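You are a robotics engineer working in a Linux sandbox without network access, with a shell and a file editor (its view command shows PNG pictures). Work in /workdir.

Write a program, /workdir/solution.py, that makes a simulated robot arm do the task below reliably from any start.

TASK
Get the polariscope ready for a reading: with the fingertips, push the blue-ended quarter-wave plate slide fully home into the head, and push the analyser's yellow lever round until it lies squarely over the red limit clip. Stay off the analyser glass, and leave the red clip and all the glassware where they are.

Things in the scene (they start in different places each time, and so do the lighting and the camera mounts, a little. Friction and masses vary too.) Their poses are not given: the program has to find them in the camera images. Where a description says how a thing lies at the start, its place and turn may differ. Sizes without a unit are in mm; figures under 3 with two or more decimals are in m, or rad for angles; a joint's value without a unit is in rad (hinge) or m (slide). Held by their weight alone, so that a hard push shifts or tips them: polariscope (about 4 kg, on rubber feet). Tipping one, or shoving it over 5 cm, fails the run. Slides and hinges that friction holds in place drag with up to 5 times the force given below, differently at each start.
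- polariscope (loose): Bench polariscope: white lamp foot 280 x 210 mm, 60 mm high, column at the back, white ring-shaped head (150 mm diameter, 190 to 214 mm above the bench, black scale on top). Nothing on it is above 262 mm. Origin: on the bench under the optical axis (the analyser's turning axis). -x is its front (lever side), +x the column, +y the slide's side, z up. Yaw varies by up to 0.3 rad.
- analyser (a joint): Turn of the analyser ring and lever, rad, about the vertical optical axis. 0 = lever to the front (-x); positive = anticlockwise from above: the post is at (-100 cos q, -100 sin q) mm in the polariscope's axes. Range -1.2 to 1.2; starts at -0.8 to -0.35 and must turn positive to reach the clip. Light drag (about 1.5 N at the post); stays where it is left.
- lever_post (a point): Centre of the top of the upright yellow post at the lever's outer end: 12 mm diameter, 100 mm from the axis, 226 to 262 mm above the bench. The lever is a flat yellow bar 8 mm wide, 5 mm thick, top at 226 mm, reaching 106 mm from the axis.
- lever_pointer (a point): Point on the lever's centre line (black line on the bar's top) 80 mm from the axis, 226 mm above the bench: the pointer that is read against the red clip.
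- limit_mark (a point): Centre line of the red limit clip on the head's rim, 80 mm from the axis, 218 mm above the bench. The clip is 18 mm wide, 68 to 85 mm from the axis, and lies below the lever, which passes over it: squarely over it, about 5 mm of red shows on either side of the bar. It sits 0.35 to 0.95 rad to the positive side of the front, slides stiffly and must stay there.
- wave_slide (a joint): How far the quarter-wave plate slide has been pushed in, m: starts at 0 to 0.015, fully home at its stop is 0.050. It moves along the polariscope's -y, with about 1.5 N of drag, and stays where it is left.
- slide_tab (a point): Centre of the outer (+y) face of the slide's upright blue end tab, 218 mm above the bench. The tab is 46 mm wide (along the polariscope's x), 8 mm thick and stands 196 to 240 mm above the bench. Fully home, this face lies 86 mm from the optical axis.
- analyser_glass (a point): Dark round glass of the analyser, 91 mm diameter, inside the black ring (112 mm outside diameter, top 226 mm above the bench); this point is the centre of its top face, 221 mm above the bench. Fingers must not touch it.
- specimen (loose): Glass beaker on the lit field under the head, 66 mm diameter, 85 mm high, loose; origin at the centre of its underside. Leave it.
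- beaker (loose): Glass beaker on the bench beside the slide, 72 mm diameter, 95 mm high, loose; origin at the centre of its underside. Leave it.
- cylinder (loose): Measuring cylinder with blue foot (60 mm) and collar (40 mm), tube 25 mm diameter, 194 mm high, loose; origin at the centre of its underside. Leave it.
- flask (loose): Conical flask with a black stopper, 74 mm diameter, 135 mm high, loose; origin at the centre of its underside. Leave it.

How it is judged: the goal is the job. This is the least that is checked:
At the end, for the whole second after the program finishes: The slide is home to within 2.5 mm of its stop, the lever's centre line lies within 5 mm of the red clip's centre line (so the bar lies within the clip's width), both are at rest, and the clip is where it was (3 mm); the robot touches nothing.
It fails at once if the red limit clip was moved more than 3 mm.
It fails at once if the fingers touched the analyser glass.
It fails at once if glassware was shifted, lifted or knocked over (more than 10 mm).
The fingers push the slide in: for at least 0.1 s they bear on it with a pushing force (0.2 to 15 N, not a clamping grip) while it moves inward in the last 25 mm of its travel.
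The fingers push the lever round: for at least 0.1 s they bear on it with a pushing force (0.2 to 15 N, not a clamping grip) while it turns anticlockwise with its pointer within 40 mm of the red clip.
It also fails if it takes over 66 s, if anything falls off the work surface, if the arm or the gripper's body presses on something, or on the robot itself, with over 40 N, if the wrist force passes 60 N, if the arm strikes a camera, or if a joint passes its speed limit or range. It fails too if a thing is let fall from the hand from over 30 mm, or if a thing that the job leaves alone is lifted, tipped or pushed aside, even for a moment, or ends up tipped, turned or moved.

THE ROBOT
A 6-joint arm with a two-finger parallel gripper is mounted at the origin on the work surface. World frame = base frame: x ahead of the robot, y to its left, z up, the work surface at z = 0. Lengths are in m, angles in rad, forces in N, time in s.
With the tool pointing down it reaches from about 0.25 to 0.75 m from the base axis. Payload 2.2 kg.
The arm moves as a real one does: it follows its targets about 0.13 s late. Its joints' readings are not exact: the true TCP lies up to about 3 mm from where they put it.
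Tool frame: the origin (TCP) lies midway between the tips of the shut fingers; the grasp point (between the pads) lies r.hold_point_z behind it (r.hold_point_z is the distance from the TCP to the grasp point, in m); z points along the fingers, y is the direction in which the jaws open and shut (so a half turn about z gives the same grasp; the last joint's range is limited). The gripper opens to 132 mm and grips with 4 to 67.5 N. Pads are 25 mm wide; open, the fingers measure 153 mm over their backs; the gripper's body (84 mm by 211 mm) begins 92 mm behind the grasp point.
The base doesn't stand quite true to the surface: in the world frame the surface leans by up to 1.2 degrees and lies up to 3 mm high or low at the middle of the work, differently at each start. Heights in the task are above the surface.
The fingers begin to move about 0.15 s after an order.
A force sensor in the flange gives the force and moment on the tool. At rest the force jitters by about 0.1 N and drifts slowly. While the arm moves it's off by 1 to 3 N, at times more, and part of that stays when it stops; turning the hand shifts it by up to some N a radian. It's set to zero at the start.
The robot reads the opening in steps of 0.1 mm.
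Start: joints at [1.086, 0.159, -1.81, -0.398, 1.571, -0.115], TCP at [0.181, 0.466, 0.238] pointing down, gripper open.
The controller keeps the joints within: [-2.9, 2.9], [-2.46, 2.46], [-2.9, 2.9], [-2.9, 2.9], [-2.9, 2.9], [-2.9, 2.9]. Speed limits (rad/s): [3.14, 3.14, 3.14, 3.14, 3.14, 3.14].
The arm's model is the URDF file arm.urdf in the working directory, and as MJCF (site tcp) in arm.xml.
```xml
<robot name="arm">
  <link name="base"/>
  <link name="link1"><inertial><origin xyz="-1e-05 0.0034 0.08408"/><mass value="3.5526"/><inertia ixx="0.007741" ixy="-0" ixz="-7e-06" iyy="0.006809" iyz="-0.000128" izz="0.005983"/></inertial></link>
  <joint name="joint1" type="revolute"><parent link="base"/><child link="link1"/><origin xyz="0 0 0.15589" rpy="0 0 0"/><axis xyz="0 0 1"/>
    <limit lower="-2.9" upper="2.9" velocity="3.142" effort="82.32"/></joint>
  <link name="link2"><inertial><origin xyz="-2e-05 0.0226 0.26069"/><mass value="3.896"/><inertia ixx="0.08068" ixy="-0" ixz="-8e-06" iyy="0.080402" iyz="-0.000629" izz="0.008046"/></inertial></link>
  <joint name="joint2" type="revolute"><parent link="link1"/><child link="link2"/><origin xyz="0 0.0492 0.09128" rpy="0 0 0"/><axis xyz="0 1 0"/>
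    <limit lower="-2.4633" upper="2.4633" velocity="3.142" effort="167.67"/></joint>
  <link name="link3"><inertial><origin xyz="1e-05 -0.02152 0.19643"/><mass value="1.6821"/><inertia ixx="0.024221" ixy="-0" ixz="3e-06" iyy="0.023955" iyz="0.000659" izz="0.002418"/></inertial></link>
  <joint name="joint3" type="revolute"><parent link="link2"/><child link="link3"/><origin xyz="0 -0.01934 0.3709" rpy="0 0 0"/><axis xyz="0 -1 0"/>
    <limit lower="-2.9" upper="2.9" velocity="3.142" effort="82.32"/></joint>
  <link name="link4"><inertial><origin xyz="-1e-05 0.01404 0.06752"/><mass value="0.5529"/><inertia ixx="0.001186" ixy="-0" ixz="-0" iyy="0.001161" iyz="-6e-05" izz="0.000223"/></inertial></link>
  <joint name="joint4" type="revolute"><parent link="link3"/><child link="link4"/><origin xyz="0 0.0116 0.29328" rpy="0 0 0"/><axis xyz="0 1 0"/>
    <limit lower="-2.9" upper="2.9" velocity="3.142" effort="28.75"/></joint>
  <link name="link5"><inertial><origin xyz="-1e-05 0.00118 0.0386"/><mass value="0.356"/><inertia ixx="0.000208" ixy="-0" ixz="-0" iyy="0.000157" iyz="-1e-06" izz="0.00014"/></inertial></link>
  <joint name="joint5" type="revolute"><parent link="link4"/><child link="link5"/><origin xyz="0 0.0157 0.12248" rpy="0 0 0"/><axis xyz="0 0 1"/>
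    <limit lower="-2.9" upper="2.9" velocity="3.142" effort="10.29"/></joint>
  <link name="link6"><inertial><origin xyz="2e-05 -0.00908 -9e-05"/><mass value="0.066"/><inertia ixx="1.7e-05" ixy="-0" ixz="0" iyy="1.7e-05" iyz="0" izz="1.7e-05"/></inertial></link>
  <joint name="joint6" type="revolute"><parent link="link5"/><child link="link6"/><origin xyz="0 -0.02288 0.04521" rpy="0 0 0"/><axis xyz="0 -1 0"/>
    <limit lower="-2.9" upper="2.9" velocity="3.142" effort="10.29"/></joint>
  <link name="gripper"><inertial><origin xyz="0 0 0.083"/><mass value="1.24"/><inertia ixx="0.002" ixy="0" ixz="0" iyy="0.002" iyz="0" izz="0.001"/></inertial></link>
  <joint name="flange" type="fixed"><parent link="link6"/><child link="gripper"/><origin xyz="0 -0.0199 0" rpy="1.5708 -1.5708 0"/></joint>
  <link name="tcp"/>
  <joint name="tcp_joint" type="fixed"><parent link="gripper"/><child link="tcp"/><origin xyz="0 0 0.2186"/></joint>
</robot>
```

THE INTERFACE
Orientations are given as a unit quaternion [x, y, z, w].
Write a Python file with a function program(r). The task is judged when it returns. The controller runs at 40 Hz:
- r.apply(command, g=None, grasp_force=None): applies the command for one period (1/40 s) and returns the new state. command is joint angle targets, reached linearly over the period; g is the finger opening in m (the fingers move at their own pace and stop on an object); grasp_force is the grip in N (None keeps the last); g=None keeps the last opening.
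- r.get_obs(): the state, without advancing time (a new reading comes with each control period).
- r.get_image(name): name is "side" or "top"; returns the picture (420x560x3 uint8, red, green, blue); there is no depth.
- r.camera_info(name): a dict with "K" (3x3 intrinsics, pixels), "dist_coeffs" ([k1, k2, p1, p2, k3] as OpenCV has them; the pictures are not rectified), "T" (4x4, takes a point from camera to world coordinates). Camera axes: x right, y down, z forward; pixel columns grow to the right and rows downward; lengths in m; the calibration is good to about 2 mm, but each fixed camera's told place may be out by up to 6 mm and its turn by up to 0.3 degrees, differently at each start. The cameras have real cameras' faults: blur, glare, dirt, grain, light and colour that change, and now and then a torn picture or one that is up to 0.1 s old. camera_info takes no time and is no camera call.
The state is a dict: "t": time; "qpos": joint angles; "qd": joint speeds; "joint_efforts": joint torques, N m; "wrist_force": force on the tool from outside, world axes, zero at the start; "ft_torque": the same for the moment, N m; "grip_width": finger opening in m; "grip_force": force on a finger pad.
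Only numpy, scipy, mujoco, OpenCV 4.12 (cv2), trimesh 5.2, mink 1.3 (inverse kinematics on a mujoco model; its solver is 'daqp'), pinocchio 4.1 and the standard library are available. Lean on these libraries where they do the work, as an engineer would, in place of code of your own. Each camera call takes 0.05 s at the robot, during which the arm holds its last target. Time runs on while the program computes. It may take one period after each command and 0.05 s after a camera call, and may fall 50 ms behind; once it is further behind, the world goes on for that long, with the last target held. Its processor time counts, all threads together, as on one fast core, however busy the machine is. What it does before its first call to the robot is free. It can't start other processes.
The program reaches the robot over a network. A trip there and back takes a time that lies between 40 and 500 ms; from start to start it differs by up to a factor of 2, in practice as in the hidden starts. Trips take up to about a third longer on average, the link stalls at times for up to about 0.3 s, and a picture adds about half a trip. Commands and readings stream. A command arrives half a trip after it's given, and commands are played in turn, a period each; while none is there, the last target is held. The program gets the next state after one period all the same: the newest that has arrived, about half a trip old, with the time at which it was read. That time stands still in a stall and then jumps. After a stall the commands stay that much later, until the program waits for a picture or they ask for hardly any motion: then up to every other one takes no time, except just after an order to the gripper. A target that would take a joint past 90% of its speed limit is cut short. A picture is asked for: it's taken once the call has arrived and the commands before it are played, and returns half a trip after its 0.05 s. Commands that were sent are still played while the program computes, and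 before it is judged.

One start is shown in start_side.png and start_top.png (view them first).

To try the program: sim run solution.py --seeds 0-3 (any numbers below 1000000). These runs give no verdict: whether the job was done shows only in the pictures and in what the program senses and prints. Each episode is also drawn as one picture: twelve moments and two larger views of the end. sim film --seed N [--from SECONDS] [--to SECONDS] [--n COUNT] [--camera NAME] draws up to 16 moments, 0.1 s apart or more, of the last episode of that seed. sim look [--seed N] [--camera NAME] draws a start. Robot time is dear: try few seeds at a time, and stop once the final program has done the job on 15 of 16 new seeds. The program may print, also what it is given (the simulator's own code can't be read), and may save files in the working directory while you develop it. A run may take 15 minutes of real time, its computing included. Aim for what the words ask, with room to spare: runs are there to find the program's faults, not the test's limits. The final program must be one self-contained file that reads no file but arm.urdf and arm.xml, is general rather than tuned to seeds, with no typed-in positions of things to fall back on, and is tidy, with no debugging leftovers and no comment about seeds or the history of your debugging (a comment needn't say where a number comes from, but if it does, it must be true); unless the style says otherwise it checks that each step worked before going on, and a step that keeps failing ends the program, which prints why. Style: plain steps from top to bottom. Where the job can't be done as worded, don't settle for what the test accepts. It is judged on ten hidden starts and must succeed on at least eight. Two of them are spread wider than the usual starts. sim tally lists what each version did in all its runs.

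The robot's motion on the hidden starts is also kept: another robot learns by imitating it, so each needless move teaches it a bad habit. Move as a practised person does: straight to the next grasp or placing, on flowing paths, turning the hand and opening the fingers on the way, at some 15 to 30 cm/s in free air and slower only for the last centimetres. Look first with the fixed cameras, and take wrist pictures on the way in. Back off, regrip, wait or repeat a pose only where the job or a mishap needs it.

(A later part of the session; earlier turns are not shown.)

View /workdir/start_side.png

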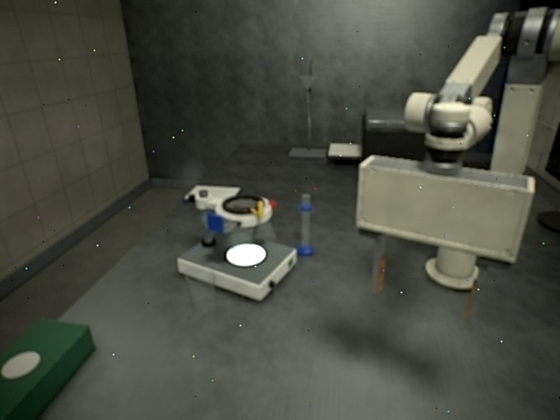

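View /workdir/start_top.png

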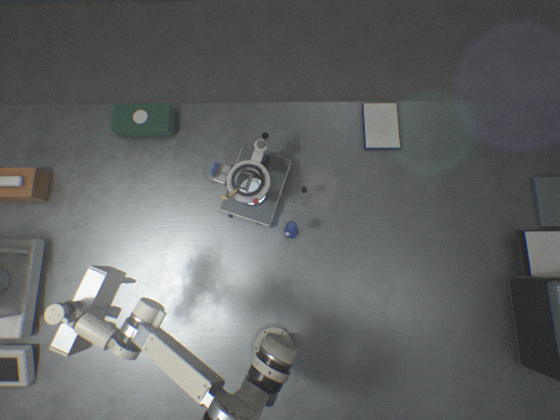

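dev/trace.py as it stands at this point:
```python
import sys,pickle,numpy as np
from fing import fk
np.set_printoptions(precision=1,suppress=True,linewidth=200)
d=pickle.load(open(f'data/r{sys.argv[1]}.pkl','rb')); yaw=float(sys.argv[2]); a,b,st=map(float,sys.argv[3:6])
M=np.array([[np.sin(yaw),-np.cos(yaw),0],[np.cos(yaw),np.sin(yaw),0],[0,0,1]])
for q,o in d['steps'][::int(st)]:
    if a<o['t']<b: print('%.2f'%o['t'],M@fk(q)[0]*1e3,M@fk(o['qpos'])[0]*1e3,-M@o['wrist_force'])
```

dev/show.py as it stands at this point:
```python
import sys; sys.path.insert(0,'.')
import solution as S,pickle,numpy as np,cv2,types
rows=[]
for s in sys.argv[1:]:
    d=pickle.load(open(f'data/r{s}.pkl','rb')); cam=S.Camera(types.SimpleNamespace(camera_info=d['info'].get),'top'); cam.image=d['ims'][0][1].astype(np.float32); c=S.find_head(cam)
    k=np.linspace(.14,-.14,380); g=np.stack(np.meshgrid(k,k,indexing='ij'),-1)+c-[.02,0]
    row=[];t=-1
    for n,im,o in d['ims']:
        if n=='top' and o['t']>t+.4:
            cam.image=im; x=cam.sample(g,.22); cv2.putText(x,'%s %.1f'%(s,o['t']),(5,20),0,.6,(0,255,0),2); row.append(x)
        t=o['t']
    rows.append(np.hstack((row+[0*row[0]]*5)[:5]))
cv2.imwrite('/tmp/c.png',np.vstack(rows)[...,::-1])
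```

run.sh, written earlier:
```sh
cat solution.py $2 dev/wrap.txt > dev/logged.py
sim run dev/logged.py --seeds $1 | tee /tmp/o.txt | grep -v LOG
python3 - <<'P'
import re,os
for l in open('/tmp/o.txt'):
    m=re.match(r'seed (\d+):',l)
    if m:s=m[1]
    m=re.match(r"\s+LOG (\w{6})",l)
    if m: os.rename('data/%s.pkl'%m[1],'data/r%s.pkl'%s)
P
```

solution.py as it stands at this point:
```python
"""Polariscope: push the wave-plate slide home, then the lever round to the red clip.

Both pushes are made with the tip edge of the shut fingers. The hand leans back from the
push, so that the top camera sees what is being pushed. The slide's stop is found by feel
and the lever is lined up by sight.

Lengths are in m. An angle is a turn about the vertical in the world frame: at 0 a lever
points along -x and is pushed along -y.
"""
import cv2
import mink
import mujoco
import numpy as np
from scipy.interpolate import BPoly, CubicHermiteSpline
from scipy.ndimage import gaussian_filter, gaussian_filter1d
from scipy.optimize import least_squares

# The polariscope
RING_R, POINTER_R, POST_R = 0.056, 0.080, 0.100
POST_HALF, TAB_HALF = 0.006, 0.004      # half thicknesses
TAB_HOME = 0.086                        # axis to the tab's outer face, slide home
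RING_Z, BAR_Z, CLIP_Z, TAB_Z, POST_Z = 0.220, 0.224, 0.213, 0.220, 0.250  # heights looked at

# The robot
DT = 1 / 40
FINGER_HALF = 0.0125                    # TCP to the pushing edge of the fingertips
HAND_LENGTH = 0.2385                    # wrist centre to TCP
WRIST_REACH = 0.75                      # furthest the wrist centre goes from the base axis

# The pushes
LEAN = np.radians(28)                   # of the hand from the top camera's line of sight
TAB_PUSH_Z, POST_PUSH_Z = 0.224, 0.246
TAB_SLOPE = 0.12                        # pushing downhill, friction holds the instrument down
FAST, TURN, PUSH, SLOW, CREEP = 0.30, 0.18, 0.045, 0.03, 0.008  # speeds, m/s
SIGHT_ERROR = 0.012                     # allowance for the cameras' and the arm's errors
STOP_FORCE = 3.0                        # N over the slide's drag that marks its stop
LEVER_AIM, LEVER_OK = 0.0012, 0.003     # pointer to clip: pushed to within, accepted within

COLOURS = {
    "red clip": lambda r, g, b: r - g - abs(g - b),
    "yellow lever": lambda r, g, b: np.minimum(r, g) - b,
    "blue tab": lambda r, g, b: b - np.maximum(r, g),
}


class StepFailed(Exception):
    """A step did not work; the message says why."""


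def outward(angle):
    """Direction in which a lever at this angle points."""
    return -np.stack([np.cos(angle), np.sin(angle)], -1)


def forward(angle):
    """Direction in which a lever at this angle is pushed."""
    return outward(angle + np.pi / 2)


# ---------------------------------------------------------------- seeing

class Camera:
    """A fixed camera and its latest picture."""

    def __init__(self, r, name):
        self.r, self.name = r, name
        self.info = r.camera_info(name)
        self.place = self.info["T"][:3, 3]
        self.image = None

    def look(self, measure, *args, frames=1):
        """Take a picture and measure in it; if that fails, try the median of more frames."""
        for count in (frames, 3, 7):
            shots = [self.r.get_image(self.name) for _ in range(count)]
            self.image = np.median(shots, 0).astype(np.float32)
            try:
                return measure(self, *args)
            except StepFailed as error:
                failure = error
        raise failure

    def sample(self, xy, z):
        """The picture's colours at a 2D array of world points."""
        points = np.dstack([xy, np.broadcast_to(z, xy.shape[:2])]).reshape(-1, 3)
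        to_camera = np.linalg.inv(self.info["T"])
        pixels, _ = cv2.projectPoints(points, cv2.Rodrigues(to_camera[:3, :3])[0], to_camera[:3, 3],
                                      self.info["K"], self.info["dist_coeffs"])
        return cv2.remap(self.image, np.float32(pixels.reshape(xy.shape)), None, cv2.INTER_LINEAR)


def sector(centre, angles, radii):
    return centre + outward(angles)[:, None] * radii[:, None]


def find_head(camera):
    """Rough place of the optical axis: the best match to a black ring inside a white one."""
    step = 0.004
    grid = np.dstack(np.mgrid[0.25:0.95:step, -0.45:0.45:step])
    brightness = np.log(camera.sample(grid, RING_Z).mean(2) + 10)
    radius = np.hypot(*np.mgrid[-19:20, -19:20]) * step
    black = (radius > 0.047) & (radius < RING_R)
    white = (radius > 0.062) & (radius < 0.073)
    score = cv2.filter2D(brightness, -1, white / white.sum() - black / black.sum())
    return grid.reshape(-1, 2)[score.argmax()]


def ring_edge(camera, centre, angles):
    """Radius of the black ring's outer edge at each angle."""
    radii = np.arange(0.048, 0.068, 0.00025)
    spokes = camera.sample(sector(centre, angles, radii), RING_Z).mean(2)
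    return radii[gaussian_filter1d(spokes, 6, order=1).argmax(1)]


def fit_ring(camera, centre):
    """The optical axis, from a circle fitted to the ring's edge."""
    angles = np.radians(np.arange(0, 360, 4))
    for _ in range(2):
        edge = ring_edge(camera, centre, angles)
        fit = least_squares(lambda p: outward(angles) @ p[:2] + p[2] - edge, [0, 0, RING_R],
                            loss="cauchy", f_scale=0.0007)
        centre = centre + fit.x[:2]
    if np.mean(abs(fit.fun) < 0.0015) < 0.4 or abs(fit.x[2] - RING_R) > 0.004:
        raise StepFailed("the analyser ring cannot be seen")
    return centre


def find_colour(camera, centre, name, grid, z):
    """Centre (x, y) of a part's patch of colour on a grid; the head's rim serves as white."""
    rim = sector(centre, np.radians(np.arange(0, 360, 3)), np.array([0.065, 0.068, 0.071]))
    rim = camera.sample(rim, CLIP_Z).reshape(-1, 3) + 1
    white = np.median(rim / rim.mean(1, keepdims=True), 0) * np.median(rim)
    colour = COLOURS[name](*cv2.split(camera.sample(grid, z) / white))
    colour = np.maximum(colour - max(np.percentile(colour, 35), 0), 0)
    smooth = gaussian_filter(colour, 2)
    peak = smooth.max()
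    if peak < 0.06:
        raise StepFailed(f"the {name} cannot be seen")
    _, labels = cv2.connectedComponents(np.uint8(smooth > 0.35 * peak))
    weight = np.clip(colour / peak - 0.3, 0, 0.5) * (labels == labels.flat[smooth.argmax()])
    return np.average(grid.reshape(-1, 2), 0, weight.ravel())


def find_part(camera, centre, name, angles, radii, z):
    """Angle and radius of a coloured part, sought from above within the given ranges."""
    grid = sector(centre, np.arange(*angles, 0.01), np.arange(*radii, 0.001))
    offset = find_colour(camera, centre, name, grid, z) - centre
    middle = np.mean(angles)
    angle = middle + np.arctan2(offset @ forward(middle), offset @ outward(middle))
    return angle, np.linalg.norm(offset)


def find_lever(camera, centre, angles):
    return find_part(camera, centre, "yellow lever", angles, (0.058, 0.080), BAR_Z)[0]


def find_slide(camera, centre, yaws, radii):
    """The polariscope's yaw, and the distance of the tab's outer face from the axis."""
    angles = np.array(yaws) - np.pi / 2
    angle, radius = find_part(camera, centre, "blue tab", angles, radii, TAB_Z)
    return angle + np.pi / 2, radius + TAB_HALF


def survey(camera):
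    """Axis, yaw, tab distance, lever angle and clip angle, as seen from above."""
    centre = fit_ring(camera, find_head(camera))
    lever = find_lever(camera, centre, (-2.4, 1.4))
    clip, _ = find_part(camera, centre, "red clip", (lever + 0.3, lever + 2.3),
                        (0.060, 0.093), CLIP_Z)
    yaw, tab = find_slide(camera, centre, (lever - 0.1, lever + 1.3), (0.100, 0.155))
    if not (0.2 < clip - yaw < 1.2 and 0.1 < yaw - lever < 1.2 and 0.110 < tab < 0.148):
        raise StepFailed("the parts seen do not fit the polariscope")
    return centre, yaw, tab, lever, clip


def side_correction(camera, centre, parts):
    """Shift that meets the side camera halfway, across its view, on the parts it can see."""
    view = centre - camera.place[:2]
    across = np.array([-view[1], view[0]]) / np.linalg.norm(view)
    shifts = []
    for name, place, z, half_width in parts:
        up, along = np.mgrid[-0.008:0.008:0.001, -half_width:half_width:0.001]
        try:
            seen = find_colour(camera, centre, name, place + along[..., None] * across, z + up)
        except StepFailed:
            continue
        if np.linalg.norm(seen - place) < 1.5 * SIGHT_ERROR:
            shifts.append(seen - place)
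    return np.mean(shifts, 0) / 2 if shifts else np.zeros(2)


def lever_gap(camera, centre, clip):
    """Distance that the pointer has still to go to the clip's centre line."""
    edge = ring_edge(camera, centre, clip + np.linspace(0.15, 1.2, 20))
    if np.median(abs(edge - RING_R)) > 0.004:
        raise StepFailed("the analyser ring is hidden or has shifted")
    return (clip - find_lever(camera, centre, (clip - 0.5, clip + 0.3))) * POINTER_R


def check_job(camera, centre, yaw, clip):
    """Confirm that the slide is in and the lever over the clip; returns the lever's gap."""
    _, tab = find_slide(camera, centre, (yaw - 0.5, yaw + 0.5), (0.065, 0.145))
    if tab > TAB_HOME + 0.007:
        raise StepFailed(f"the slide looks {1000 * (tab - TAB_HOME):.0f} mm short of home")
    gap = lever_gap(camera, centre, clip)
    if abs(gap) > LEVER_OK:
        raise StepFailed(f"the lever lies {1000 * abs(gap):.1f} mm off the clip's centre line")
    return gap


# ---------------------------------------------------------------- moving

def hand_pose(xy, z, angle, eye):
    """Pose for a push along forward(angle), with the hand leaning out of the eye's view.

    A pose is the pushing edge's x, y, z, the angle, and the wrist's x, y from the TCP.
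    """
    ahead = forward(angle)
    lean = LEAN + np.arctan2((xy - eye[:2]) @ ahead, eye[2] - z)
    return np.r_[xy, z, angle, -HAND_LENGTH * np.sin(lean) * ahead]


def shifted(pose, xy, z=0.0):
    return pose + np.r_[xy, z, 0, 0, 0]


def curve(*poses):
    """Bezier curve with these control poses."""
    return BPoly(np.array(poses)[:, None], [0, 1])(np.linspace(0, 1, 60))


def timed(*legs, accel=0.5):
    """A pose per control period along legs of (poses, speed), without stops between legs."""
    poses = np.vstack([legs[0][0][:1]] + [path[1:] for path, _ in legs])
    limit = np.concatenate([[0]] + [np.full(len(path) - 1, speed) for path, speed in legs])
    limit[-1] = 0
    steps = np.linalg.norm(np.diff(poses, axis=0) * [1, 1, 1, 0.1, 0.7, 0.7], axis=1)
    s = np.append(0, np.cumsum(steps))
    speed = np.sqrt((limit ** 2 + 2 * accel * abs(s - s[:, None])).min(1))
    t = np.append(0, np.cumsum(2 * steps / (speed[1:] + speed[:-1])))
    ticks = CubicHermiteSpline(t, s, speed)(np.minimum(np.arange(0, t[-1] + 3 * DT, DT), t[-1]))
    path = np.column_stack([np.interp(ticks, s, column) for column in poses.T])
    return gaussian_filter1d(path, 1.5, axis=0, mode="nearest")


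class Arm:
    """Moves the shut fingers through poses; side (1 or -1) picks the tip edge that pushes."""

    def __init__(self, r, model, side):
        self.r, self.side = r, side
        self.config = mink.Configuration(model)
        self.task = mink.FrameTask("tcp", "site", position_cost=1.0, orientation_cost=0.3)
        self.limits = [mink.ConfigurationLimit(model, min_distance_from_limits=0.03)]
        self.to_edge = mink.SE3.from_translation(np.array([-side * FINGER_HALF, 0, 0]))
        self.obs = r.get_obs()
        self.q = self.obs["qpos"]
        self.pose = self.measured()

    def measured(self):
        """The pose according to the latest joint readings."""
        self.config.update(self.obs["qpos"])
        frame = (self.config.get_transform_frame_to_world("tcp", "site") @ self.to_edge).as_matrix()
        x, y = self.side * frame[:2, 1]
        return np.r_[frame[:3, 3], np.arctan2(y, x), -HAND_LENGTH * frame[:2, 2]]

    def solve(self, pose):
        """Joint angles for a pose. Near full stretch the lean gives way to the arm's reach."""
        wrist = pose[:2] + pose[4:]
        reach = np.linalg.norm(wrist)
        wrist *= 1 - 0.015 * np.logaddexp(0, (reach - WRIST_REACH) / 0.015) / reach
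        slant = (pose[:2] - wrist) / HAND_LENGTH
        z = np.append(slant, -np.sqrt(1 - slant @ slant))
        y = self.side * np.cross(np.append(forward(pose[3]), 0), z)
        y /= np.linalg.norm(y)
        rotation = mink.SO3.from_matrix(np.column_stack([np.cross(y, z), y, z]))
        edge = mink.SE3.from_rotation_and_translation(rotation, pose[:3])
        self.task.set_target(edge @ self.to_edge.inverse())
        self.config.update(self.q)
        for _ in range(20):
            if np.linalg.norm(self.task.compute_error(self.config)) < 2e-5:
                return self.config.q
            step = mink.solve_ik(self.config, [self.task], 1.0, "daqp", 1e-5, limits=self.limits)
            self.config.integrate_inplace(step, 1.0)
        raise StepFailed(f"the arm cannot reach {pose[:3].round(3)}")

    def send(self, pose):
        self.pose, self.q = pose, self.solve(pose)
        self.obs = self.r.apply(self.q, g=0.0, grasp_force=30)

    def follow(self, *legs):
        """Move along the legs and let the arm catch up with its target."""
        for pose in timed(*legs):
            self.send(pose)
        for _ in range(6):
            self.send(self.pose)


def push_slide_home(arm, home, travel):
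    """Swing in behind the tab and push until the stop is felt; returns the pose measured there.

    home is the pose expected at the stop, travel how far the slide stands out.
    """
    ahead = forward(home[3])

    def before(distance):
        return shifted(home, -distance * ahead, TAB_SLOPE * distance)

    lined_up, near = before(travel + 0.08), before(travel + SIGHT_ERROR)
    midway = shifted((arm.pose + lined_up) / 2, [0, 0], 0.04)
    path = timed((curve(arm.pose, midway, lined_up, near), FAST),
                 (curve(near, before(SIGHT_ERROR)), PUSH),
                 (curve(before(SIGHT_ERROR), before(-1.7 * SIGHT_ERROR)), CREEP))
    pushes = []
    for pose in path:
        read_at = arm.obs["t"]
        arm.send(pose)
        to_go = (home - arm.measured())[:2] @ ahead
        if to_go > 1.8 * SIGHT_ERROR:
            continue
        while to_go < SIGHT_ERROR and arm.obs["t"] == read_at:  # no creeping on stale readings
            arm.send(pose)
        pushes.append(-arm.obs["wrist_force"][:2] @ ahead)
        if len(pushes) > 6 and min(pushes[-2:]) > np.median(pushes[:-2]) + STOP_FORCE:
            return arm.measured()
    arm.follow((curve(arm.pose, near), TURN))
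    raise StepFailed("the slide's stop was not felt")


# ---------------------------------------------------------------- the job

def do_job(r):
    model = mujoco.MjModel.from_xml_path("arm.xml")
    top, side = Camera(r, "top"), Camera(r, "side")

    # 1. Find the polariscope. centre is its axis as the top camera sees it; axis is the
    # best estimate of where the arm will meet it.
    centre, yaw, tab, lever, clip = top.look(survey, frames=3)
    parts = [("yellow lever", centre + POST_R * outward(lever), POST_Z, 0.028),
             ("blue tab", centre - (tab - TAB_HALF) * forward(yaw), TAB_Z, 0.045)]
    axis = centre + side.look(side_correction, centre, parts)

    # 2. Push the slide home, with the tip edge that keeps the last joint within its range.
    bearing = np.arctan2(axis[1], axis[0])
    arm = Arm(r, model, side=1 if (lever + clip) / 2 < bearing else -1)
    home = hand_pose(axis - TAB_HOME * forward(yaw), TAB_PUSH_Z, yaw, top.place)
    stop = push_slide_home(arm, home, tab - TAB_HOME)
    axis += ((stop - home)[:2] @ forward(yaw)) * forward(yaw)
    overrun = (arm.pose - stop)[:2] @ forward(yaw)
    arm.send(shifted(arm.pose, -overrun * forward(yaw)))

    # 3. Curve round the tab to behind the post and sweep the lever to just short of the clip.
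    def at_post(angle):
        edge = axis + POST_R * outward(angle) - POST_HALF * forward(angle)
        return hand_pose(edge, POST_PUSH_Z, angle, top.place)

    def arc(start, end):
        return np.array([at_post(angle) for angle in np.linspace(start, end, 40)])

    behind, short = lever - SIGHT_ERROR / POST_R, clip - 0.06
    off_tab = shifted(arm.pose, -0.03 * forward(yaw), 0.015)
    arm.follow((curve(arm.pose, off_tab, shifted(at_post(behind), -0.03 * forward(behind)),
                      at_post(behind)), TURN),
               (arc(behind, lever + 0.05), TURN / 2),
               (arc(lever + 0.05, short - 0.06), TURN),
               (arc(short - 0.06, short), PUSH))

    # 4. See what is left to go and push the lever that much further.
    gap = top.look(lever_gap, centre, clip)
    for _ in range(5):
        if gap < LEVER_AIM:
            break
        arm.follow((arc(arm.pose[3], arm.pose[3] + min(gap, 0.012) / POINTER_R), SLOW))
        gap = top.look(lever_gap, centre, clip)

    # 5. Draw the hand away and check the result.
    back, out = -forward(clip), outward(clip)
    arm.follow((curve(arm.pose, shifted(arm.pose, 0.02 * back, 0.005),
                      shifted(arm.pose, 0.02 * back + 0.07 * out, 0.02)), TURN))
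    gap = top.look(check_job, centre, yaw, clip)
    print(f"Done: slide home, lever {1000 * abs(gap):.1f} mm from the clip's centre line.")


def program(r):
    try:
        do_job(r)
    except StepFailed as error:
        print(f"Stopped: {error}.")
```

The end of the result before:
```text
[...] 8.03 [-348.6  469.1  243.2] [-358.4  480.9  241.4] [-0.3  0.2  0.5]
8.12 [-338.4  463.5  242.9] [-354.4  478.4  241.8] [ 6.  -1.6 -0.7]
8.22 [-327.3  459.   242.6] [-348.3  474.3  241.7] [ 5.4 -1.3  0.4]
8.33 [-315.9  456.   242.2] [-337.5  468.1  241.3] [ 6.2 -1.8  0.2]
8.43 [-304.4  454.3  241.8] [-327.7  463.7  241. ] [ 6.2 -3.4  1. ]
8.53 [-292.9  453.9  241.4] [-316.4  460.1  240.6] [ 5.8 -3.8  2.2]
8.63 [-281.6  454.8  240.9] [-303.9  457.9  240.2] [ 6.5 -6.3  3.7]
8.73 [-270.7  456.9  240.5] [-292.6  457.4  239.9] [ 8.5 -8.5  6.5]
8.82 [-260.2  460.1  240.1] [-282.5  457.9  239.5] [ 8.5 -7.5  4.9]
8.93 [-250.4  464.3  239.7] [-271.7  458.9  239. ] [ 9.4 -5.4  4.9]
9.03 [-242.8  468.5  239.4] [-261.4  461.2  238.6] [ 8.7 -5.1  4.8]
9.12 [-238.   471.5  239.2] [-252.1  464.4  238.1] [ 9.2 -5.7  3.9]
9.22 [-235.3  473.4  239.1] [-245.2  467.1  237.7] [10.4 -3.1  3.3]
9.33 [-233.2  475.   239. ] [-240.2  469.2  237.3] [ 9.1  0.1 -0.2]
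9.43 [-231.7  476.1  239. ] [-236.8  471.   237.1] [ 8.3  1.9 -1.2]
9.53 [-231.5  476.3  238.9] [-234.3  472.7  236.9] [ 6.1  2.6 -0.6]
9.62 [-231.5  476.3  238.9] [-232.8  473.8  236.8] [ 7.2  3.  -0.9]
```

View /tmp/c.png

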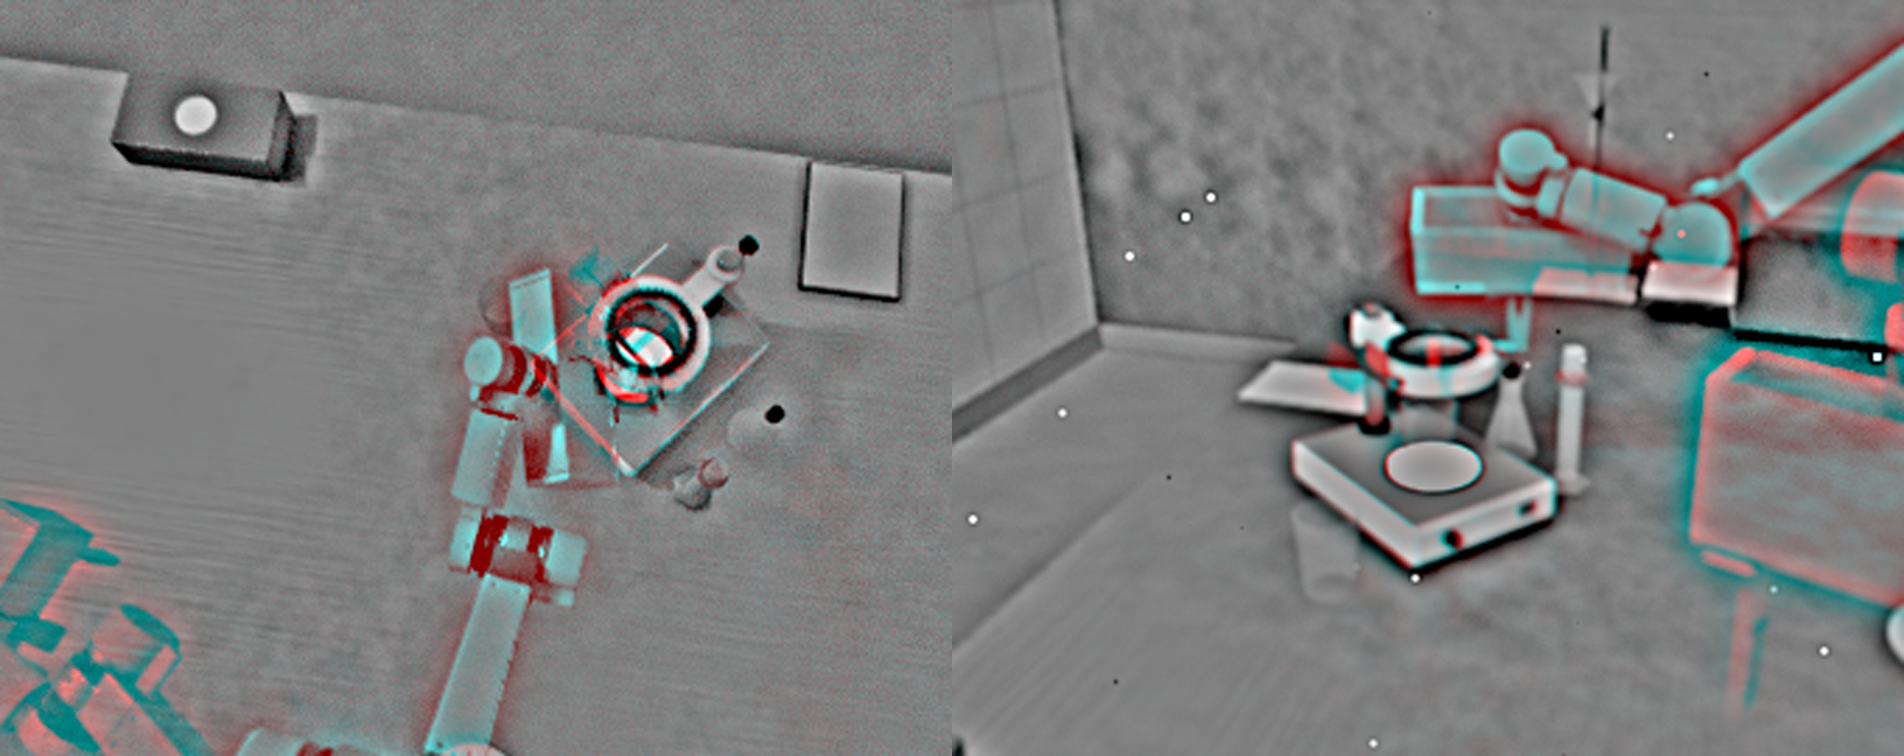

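```bash
cd /workdir; python3 - <<'E'
s=open('solution.py').read()
def rep(a,b):
    global s
    assert s.count(a)==1,a
    s=s.replace(a,b)
def between(a,b,new):
    global s
    i=s.index(a); j=s.index(b,i); s=s[:i]+new+s[j:]
between('LEAN = ','FAST, TURN','''LEAN = np.radians(29)                   # of the hand from the top camera's line of sight
TAB_PUSH_Z, TAB_SLOPE = 0.216, 0.25     # both pushes run downhill, so that the fingers'
POST_PUSH_Z = (0.251, 0.240)            # friction holds the instrument down on its feet
''')
rep('DT = 1 / 40\n','DT = 1 / 40\nLAG = 11                                # periods from a command to its effect in the readings\n')
rep('LEVER_AIM, LEVER_OK = 0.0012,','CLIP_CLEAR = 0.24                       # rad short of the clip at which the lever leaves it in view\nLEVER_AIM, LEVER_OK = 0.0015,')
between('def ring_edge','        fit = least','''def fit_ring(camera, centre):
    """The optical axis, from a circle fitted to the black ring's outer edge."""
    angles, radii = np.radians(np.arange(0, 360, 4)), np.arange(0.048, 0.068, 0.00025)
    for _ in range(2):
        spokes = camera.sample(sector(centre, angles, radii), RING_Z).mean(2)
        edge = radii[gaussian_filter1d(spokes, 6, order=1).argmax(1)]
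''')
rep('def find_slide(','''def find_clip(camera, centre, angles):
    return find_part(camera, centre, "red clip", angles, (0.060, 0.093), CLIP_Z)[0]


def find_slide(''')
between('    clip, _ = find_part','    yaw, tab = find_slide','    clip = find_clip(camera, centre, (lever + 0.3, lever + 2.3))\n')
between('def lever_gap','def check_job','''def lever_gap(camera, centre, clip):
    """Distance that the pointer has still to go to the clip's centre line."""
    lever = find_lever(camera, fit_ring(camera, centre), (clip - 0.6, clip + 0.3))
    return (clip - lever) * POINTER_R


def resurvey(camera, centre, clip):
    """Axis, clip angle and lever gap afresh, in case the pushes have shifted the polariscope."""
    centre = fit_ring(camera, centre)
    clip = find_clip(camera, centre, (clip - 0.25, clip + 0.35))
    return centre, clip, lever_gap(camera, centre, clip)


''')
between('    def follow','def push_slide_home','''    def feel(self, pose):
        """Send a pose and hold it until a new reading has come, so as not to push on blindly."""
        read_at = self.obs["t"]
        while self.obs["t"] == read_at:
            self.send(pose)

    def follow(self, *legs):
        """Move along the legs and let the arm catch up with its target."""
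        for pose in timed(*legs):
            self.send(pose)
        for _ in range(6):
            self.send(self.pose)


''')
between('    pushes = []','        pushes.append','''    pushes = []
    for pose in path:
        if not pushes and np.linalg.norm((home - arm.measured())[:2]) > 1.8 * SIGHT_ERROR:
            arm.send(pose)
            continue
        arm.feel(pose)
''')
rep('''

# ---------------------------------------------------------------- the job''','''

def push_lever_by(arm, at_post, turn):
    """Push on round until the joint readings show this turn, making up for the arm's give.

    at_post gives the pose that holds the lever at an angle.
    """
    arm.feel(arm.pose)
    start, sent = arm.measured(), [arm.pose[3]] * LAG
    ahead = forward(sent[0] + turn / 2)
    furthest = sent[0] + turn + 0.004 / POST_R
    for _ in range(80):
        left = turn - (arm.measured() - start)[:2] @ ahead / POST_R
        if left * POST_R < 0.0005:
            return
        under_way = sent[-1] - sent[-LAG]
        step = np.clip(0.25 * (left - under_way), 0, SLOW * DT / POST_R)
        sent.append(min(sent[-1] + step, furthest))
        arm.feel(at_post(sent[-1]))


# ---------------------------------------------------------------- the job''')
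rep('''        return hand_pose(edge, POST_PUSH_Z, angle, top.place)''','''        return hand_pose(edge, np.interp(angle, (lever, clip), POST_PUSH_Z), angle, top.place)''')
between('    behind, short =','    # 5.','''    behind, short = lever - SIGHT_ERROR / POST_R, clip - CLIP_CLEAR
    off_tab = shifted(arm.pose, -0.006 * forward(yaw))
    round_tab = curve(off_tab, shifted(off_tab, -0.02 * forward(yaw), 0.01),
                      shifted(at_post(behind), -0.03 * forward(behind), 0.005), at_post(behind))
    arm.follow((curve(arm.pose, off_tab), TURN),
               (round_tab, TURN),
               (arc(behind, lever + 0.05), TURN / 2),
               (arc(lever + 0.05, short), TURN))

    # 4. See what is left to go and push the lever that much further.
    centre, clip, gap = top.look(resurvey, centre, clip)
    for _ in range(4):
        if gap < LEVER_AIM:
            break
        push_lever_by(arm, at_post, gap / POINTER_R)
        gap = top.look(lever_gap, centre, clip)

''')
open('solution.py','w').write(s)
E
cat >> dev/dbg.txt <<'E'
_spy('resurvey',lambda v,a:'shift %s clip %.1f'%(((v[0]-a[1])*1e3).round(1),(v[1]-a[2])*80))
E
cat > dev/go.sh <<'E'
bash dev/run.sh $1 dev/dbg.txt | grep -v -e drawn -e printed | sed 's/peaks.*limit)://; s/^ */ | /' | tr -d '\n' | sed 's/ | seed/\nseed/g'; echo
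E
bash dev/go.sh 0-3; bash dev/go.sh 14; python3 dev/trace.py 2 -.723 4 12 4; python3 dev/show.py 0 1 2 3 14
```

View /tmp/c.png

```text

seed 0: ran (14.47 s, 0.06 s of it while the program computed) | {'wrist_N': 15.9, 'joint_speed': 0.41} | find_slide 130.2 | survey [ 0.645 -0.091 -0.623  0.13  -0.732  0.741] | side_correction [-1.8 -0.6] | push_slide_home -2.5 t 6.87 side 1 | lever_gap 17.9 | resurvey shift [0.2 0.1] clip -0.1 | lever_gap 0.1 | find_slide 89.2 | lever_gap -0.7 | Done: slide home, lever 0.7 mm from the clip's centre line.
seed 1: ran (14.47 s, 0.05 s of it while the program computed) | {'wrist_N': 20.55, 'joint_speed': 0.6} | find_slide 121.0 | survey [ 0.521 -0.013  0.48   0.121 -0.65   0.661] | side_correction [0.4 0.1] | push_slide_home 5.9 t 6.50 side -1 | lever_gap 23.2 | resurvey shift [-0.  -0.4] clip 0.0 | lever_gap -0.3 | find_slide 85.7 | lever_gap -0.1 | Done: slide home, lever 0.1 mm from the clip's centre line.
seed 2: ran (14.41 s, 0.07 s of it while the program computed) | {'wrist_N': 12.61, 'joint_speed': 0.36} | find_slide 128.8 | survey [ 0.612 -0.146 -0.721  0.129 -0.548  0.896] | side_correction [-0.6 -0.2] | push_slide_home 0.2 t 6.72 side 1 | lever_gap 19.6 | resurvey shift [0.4 0.2] clip -0.1 | lever_gap 0.1 | find_slide 89.4 | lever_gap -0.0 | Done: slide home, lever 0.0 mm from the clip's centre line.
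seed 3: ran (13.91 s, 0.06 s of it while the program computed) | {'wrist_N': 17.54, 'joint_speed': 0.58} | find_slide 132.0 | survey [ 0.608 -0.191  0.02   0.132 -0.333  0.564] | side_correction [0.7 0.2] | push_slide_home -5.4 t 6.49 side -1 | lever_gap 24.9 | resurvey shift [ 0.3 -0.1] clip 0.1 | lever_gap -0.5 | find_slide 86.3 | lever_gap -1.3 | Done: slide home, lever 1.3 mm from the clip's centre line. | 4 run

seed 14: ran (13.67 s) | {'wrist_N': 17.88, 'joint_speed': 0.59} | find_slide 129.1 | survey [ 0.703  0.005  0.68   0.129 -0.393  0.705] | side_correction [0.6 0.3] | push_slide_home 3.0 t 6.38 side -1 | lever_gap 19.3 | resurvey shift [-0.2 -0.2] clip 0.8 | lever_gap 1.3 | find_slide 84.3 | lever_gap -0.2 | Done: slide home, lever 0.2 mm from the clip's centre line. | 1 run
4.03 [-438.7  555.   224.2] [-450.2  554.6  226.7] [-0.8 -1.6  1.2]
4.13 [-434.3  555.   223.1] [-444.2  554.4  221.5] [-1.1 -0.3  0.4]
4.23 [-429.9  555.   222. ] [-440.3  554.7  222.2] [-0.2  0.2 -0.6]
4.33 [-425.5  555.   220.9] [-436.5  554.8  222.6] [ 0.4 -1.4  0.4]
4.42 [-421.2  555.   219.7] [-432.   554.8  222.1] [-0.6  0.2 -0.4]
4.52 [-416.8  555.   218.6] [-429.5  554.8  222. ] [ 4.7 -0.4 -2.6]
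4.62 [-412.4  555.   217.5] [-425.4  554.9  221.8] [ 4.7 -1.2 -4.9]
4.73 [-408.1  555.   216.4] [-419.8  555.   220.7] [ 5.4 -1.2 -5.6]
4.83 [-405.   555.   215.7] [-415.1  555.   219.1] [ 5.1 -0.  -4.4]
4.92 [-404.1  555.   215.4] [-410.3  555.   217.4] [ 3.7 -0.4 -4.7]
5.03 [-403.3  555.   215.2] [-406.1  555.1  216.2] [ 4.2  0.1 -3.7]
5.13 [-402.5  555.   215. ] [-404.3  555.1  215.8] [ 3.8 -0.5 -4.8]
5.23 [-401.7  555.   214.8] [-403.6  555.1  215.5] [ 4.1 -0.4 -5.1]
5.33 [-401.   555.   214.6] [-402.9  555.1  215.2] [ 4.2 -0.6 -5.2]
5.42 [-400.2  555.1  214.4] [-402.2  555.1  215. ] [ 4.1  0.3 -5.6]
5.53 [-399.4  555.1  214.2] [-401.3  555.1  214.8] [ 3.9  0.3 -4.7]
5.62 [-398.6  555.1  214. ] [-400.5  555.1  214.5] [ 4.1 -0.5 -5.3]
5.72 [-397.9  555.1  213.9] [-399.7  555.1  214.3] [ 4.3 -1.2 -5.6]
5.83 [-397.1  555.1  213.7] [-398.8  555.1  214.1] [ 4.1 -0.8 -5.7]
5.92 [-396.3  555.1  213.5] [-398.2  555.1  214. ] [ 3.7 -0.1 -5.5]
6.03 [-395.5  555.1  213.3] [-397.4  555.1  213.7] [ 4.7 -0.7 -5.3]
6.12 [-394.7  555.1  213.1] [-396.6  555.1  213.6] [ 4.6 -0.7 -5.2]
6.23 [-394.   555.1  212.9] [-395.8  555.1  213.3] [ 4.7 -1.4 -4.9]
6.33 [-393.2  555.1  212.7] [-395.   555.1  213.1] [ 4.5 -2.2 -4.7]
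6.43 [-392.4  555.1  212.5] [-394.2  555.1  212.9] [ 4.3 -1.1 -5. ]
6.53 [-391.6  555.1  212.3] [-393.5  555.1  212.8] [ 3.5 -0.8 -4.5]
6.63 [-390.9  555.1  212.1] [-393.2  555.   212.8] [ 6.2 -0.6 -4.6]
6.72 [-390.1  555.1  211.9] [-393.1  555.   212.8] [ 8.2 -1.2 -4.4]
6.83 [-394.1  555.1  211.9] [-393.1  555.   212.8] [ 9.9 -2.2 -4.7]
6.93 [-398.9  554.9  212.5] [-393.   555.   212.9] [11.  -2.5 -4.7]
7.03 [-404.8  552.2  217.2] [-393.1  555.1  213.1] [ 9.1 -0.9  0.4]
7.12 [-406.7  545.3  224.3] [-393.2  555.2  213.2] [5.1 1.1 2.4]
7.23 [-405.   536.1  231.2] [-395.2  555.1  216. ] [-1.4 -0.8  0.6]
7.33 [-401.1  526.4  237.3] [-398.4  550.7  219.4] [-0.3 -0.7  1.7]
7.42 [-395.4  516.2  242.5] [-400.4  543.3  224.5] [-2.1 -1.7  1.3]
7.53 [-387.9  505.5  246.6] [-400.3  532.3  233. ] [-0.7 -1.3 -0.1]
7.63 [-379.1  495.3  248.9] [-395.5  521.4  238.4] [-0.7 -0.6  0.5]
7.72 [-371.4  487.9  248.8] [-388.5  510.4  241.9] [-2.1 -0.3  1.7]
7.83 [-366.6  483.1  248.5] [-380.1  500.1  245.2] [-2.5 -0.4 -1.2]
7.92 [-362.1  478.9  248.3] [-372.3  492.2  246.4] [-1.9 -0.4 -0.2]
8.03 [-357.1  474.8  247.8] [-365.4  484.9  246.5] [-0.7  0.8  0.2]
8.12 [-349.9  469.8  246.9] [-359.8  481.8  246.3] [-1.3 -0.  -1.4]
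8.22 [-339.9  464.2  245.8] [-355.6  479.3  246.3] [ 5.1 -2.   0.4]
8.33 [-329.   459.6  244.5] [-348.4  474.5  245.9] [ 6.2 -1.9 -1.2]
8.43 [-317.6  456.3  243.3] [-340.4  469.7  245.1] [ 6.4 -2.7 -1.8]
8.53 [-306.2  454.4  242. ] [-330.   464.7  244.2] [ 5.9 -1.9 -2.2]
8.63 [-294.8  453.9  240.7] [-318.   460.8  243.2] [ 6.2 -2.7 -2.8]
8.73 [-283.6  454.5  239.5] [-306.8  458.6  242.4] [ 7.3 -2.6 -2.5]
8.82 [-272.6  456.4  238.3] [-296.4  457.8  241.6] [ 6.6 -1.5 -5.1]
8.93 [-262.4  459.3  237.1] [-285.3  458.2  240.8] [ 7.4 -1.4 -5. ]
9.03 [-254.5  462.4  236.1] [-274.5  459.8  240. ] [ 6.6 -2.3 -5.4]
9.12 [-249.5  464.7  235.5] [-264.3  462.4  239.3] [ 7.9 -5.1 -5.6]
9.22 [-247.3  465.9  235.3] [-256.   465.2  238.7] [11.2 -6.  -3.3]
9.33 [-247.   466.   235.2] [-249.7  466.7  237.3] [10.1 -3.  -5.2]
9.43 [-247.   466.   235.2] [-246.7  467.1  236.2] [ 9.5 -1.1 -5.5]
9.82 [-246.3  466.4  235.1] [-245.4  467.3  235.5] [ 8.   0.5 -4.6]
9.93 [-243.6  468.   234.8] [-245.4  467.3  235.5] [ 7.8  0.5 -4.4]
10.03 [-241.   469.6  234.5] [-244.8  467.6  235.3] [ 7.2  3.2 -5.1]
10.13 [-238.4  471.3  234.1] [-243.3  468.4  235. ] [ 6.4  1.9 -4.4]
10.23 [-235.8  473.1  233.8] [-241.8  469.2  234.5] [ 5.5  2.5 -4.4]
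10.32 [-233.4  475.   233.5] [-240.   470.2  234.1] [ 6.6  3.  -4.2]
10.43 [-230.9  476.9  233.1] [-237.4  472.   233.7] [ 5.6  3.6 -4.7]
10.53 [-228.6  478.9  232.8] [-234.9  473.8  233.4] [ 5.7  4.1 -4.8]
10.63 [-226.3  481.   232.6] [-232.5  475.6  233.3] [ 7.1  3.7 -2.7]
10.72 [-224.8  482.3  232.5] [-230.7  477.1  233.6] [ 8.1  3.2 -1.1]
10.82 [-224.2  483.   232.5] [-228.6  478.6  233.9] [7.7 1.9 1.7]
10.92 [-223.6  483.6  232.4] [-226.9  479.7  234.2] [8.4 1.5 1.5]
11.03 [-223.5  483.7  232.4] [-225.7  480.7  234.1] [7.8 2.  1.3]
11.12 [-223.5  483.7  232.4] [-225.1  481.4  234.1] [8.6 2.6 1.1]
11.45 [-223.7  483.3  232.6] [-224.7  481.8  234.1] [8.1 2.6 1.5]
11.56 [-225.1  480.   233.6] [-224.7  481.8  234.1] [8.3 2.7 1.3]
11.66 [-224.6  472.   236.3] [-224.6  481.8  234.1] [8.6 2.3 1. ]
11.74 [-218.5  460.5  240.1] [-224.1  481.5  233.9] [ 9.6  0.8 -0.1]
11.86 [-207.6  447.8  244.4] [-220.2  475.7  234.8] [ 0.9 -0.6  0.8]
11.95 [-196.2  437.   248.1] [-215.9  466.1  237.8] [ 2.1 -0.4 -1. ]
```

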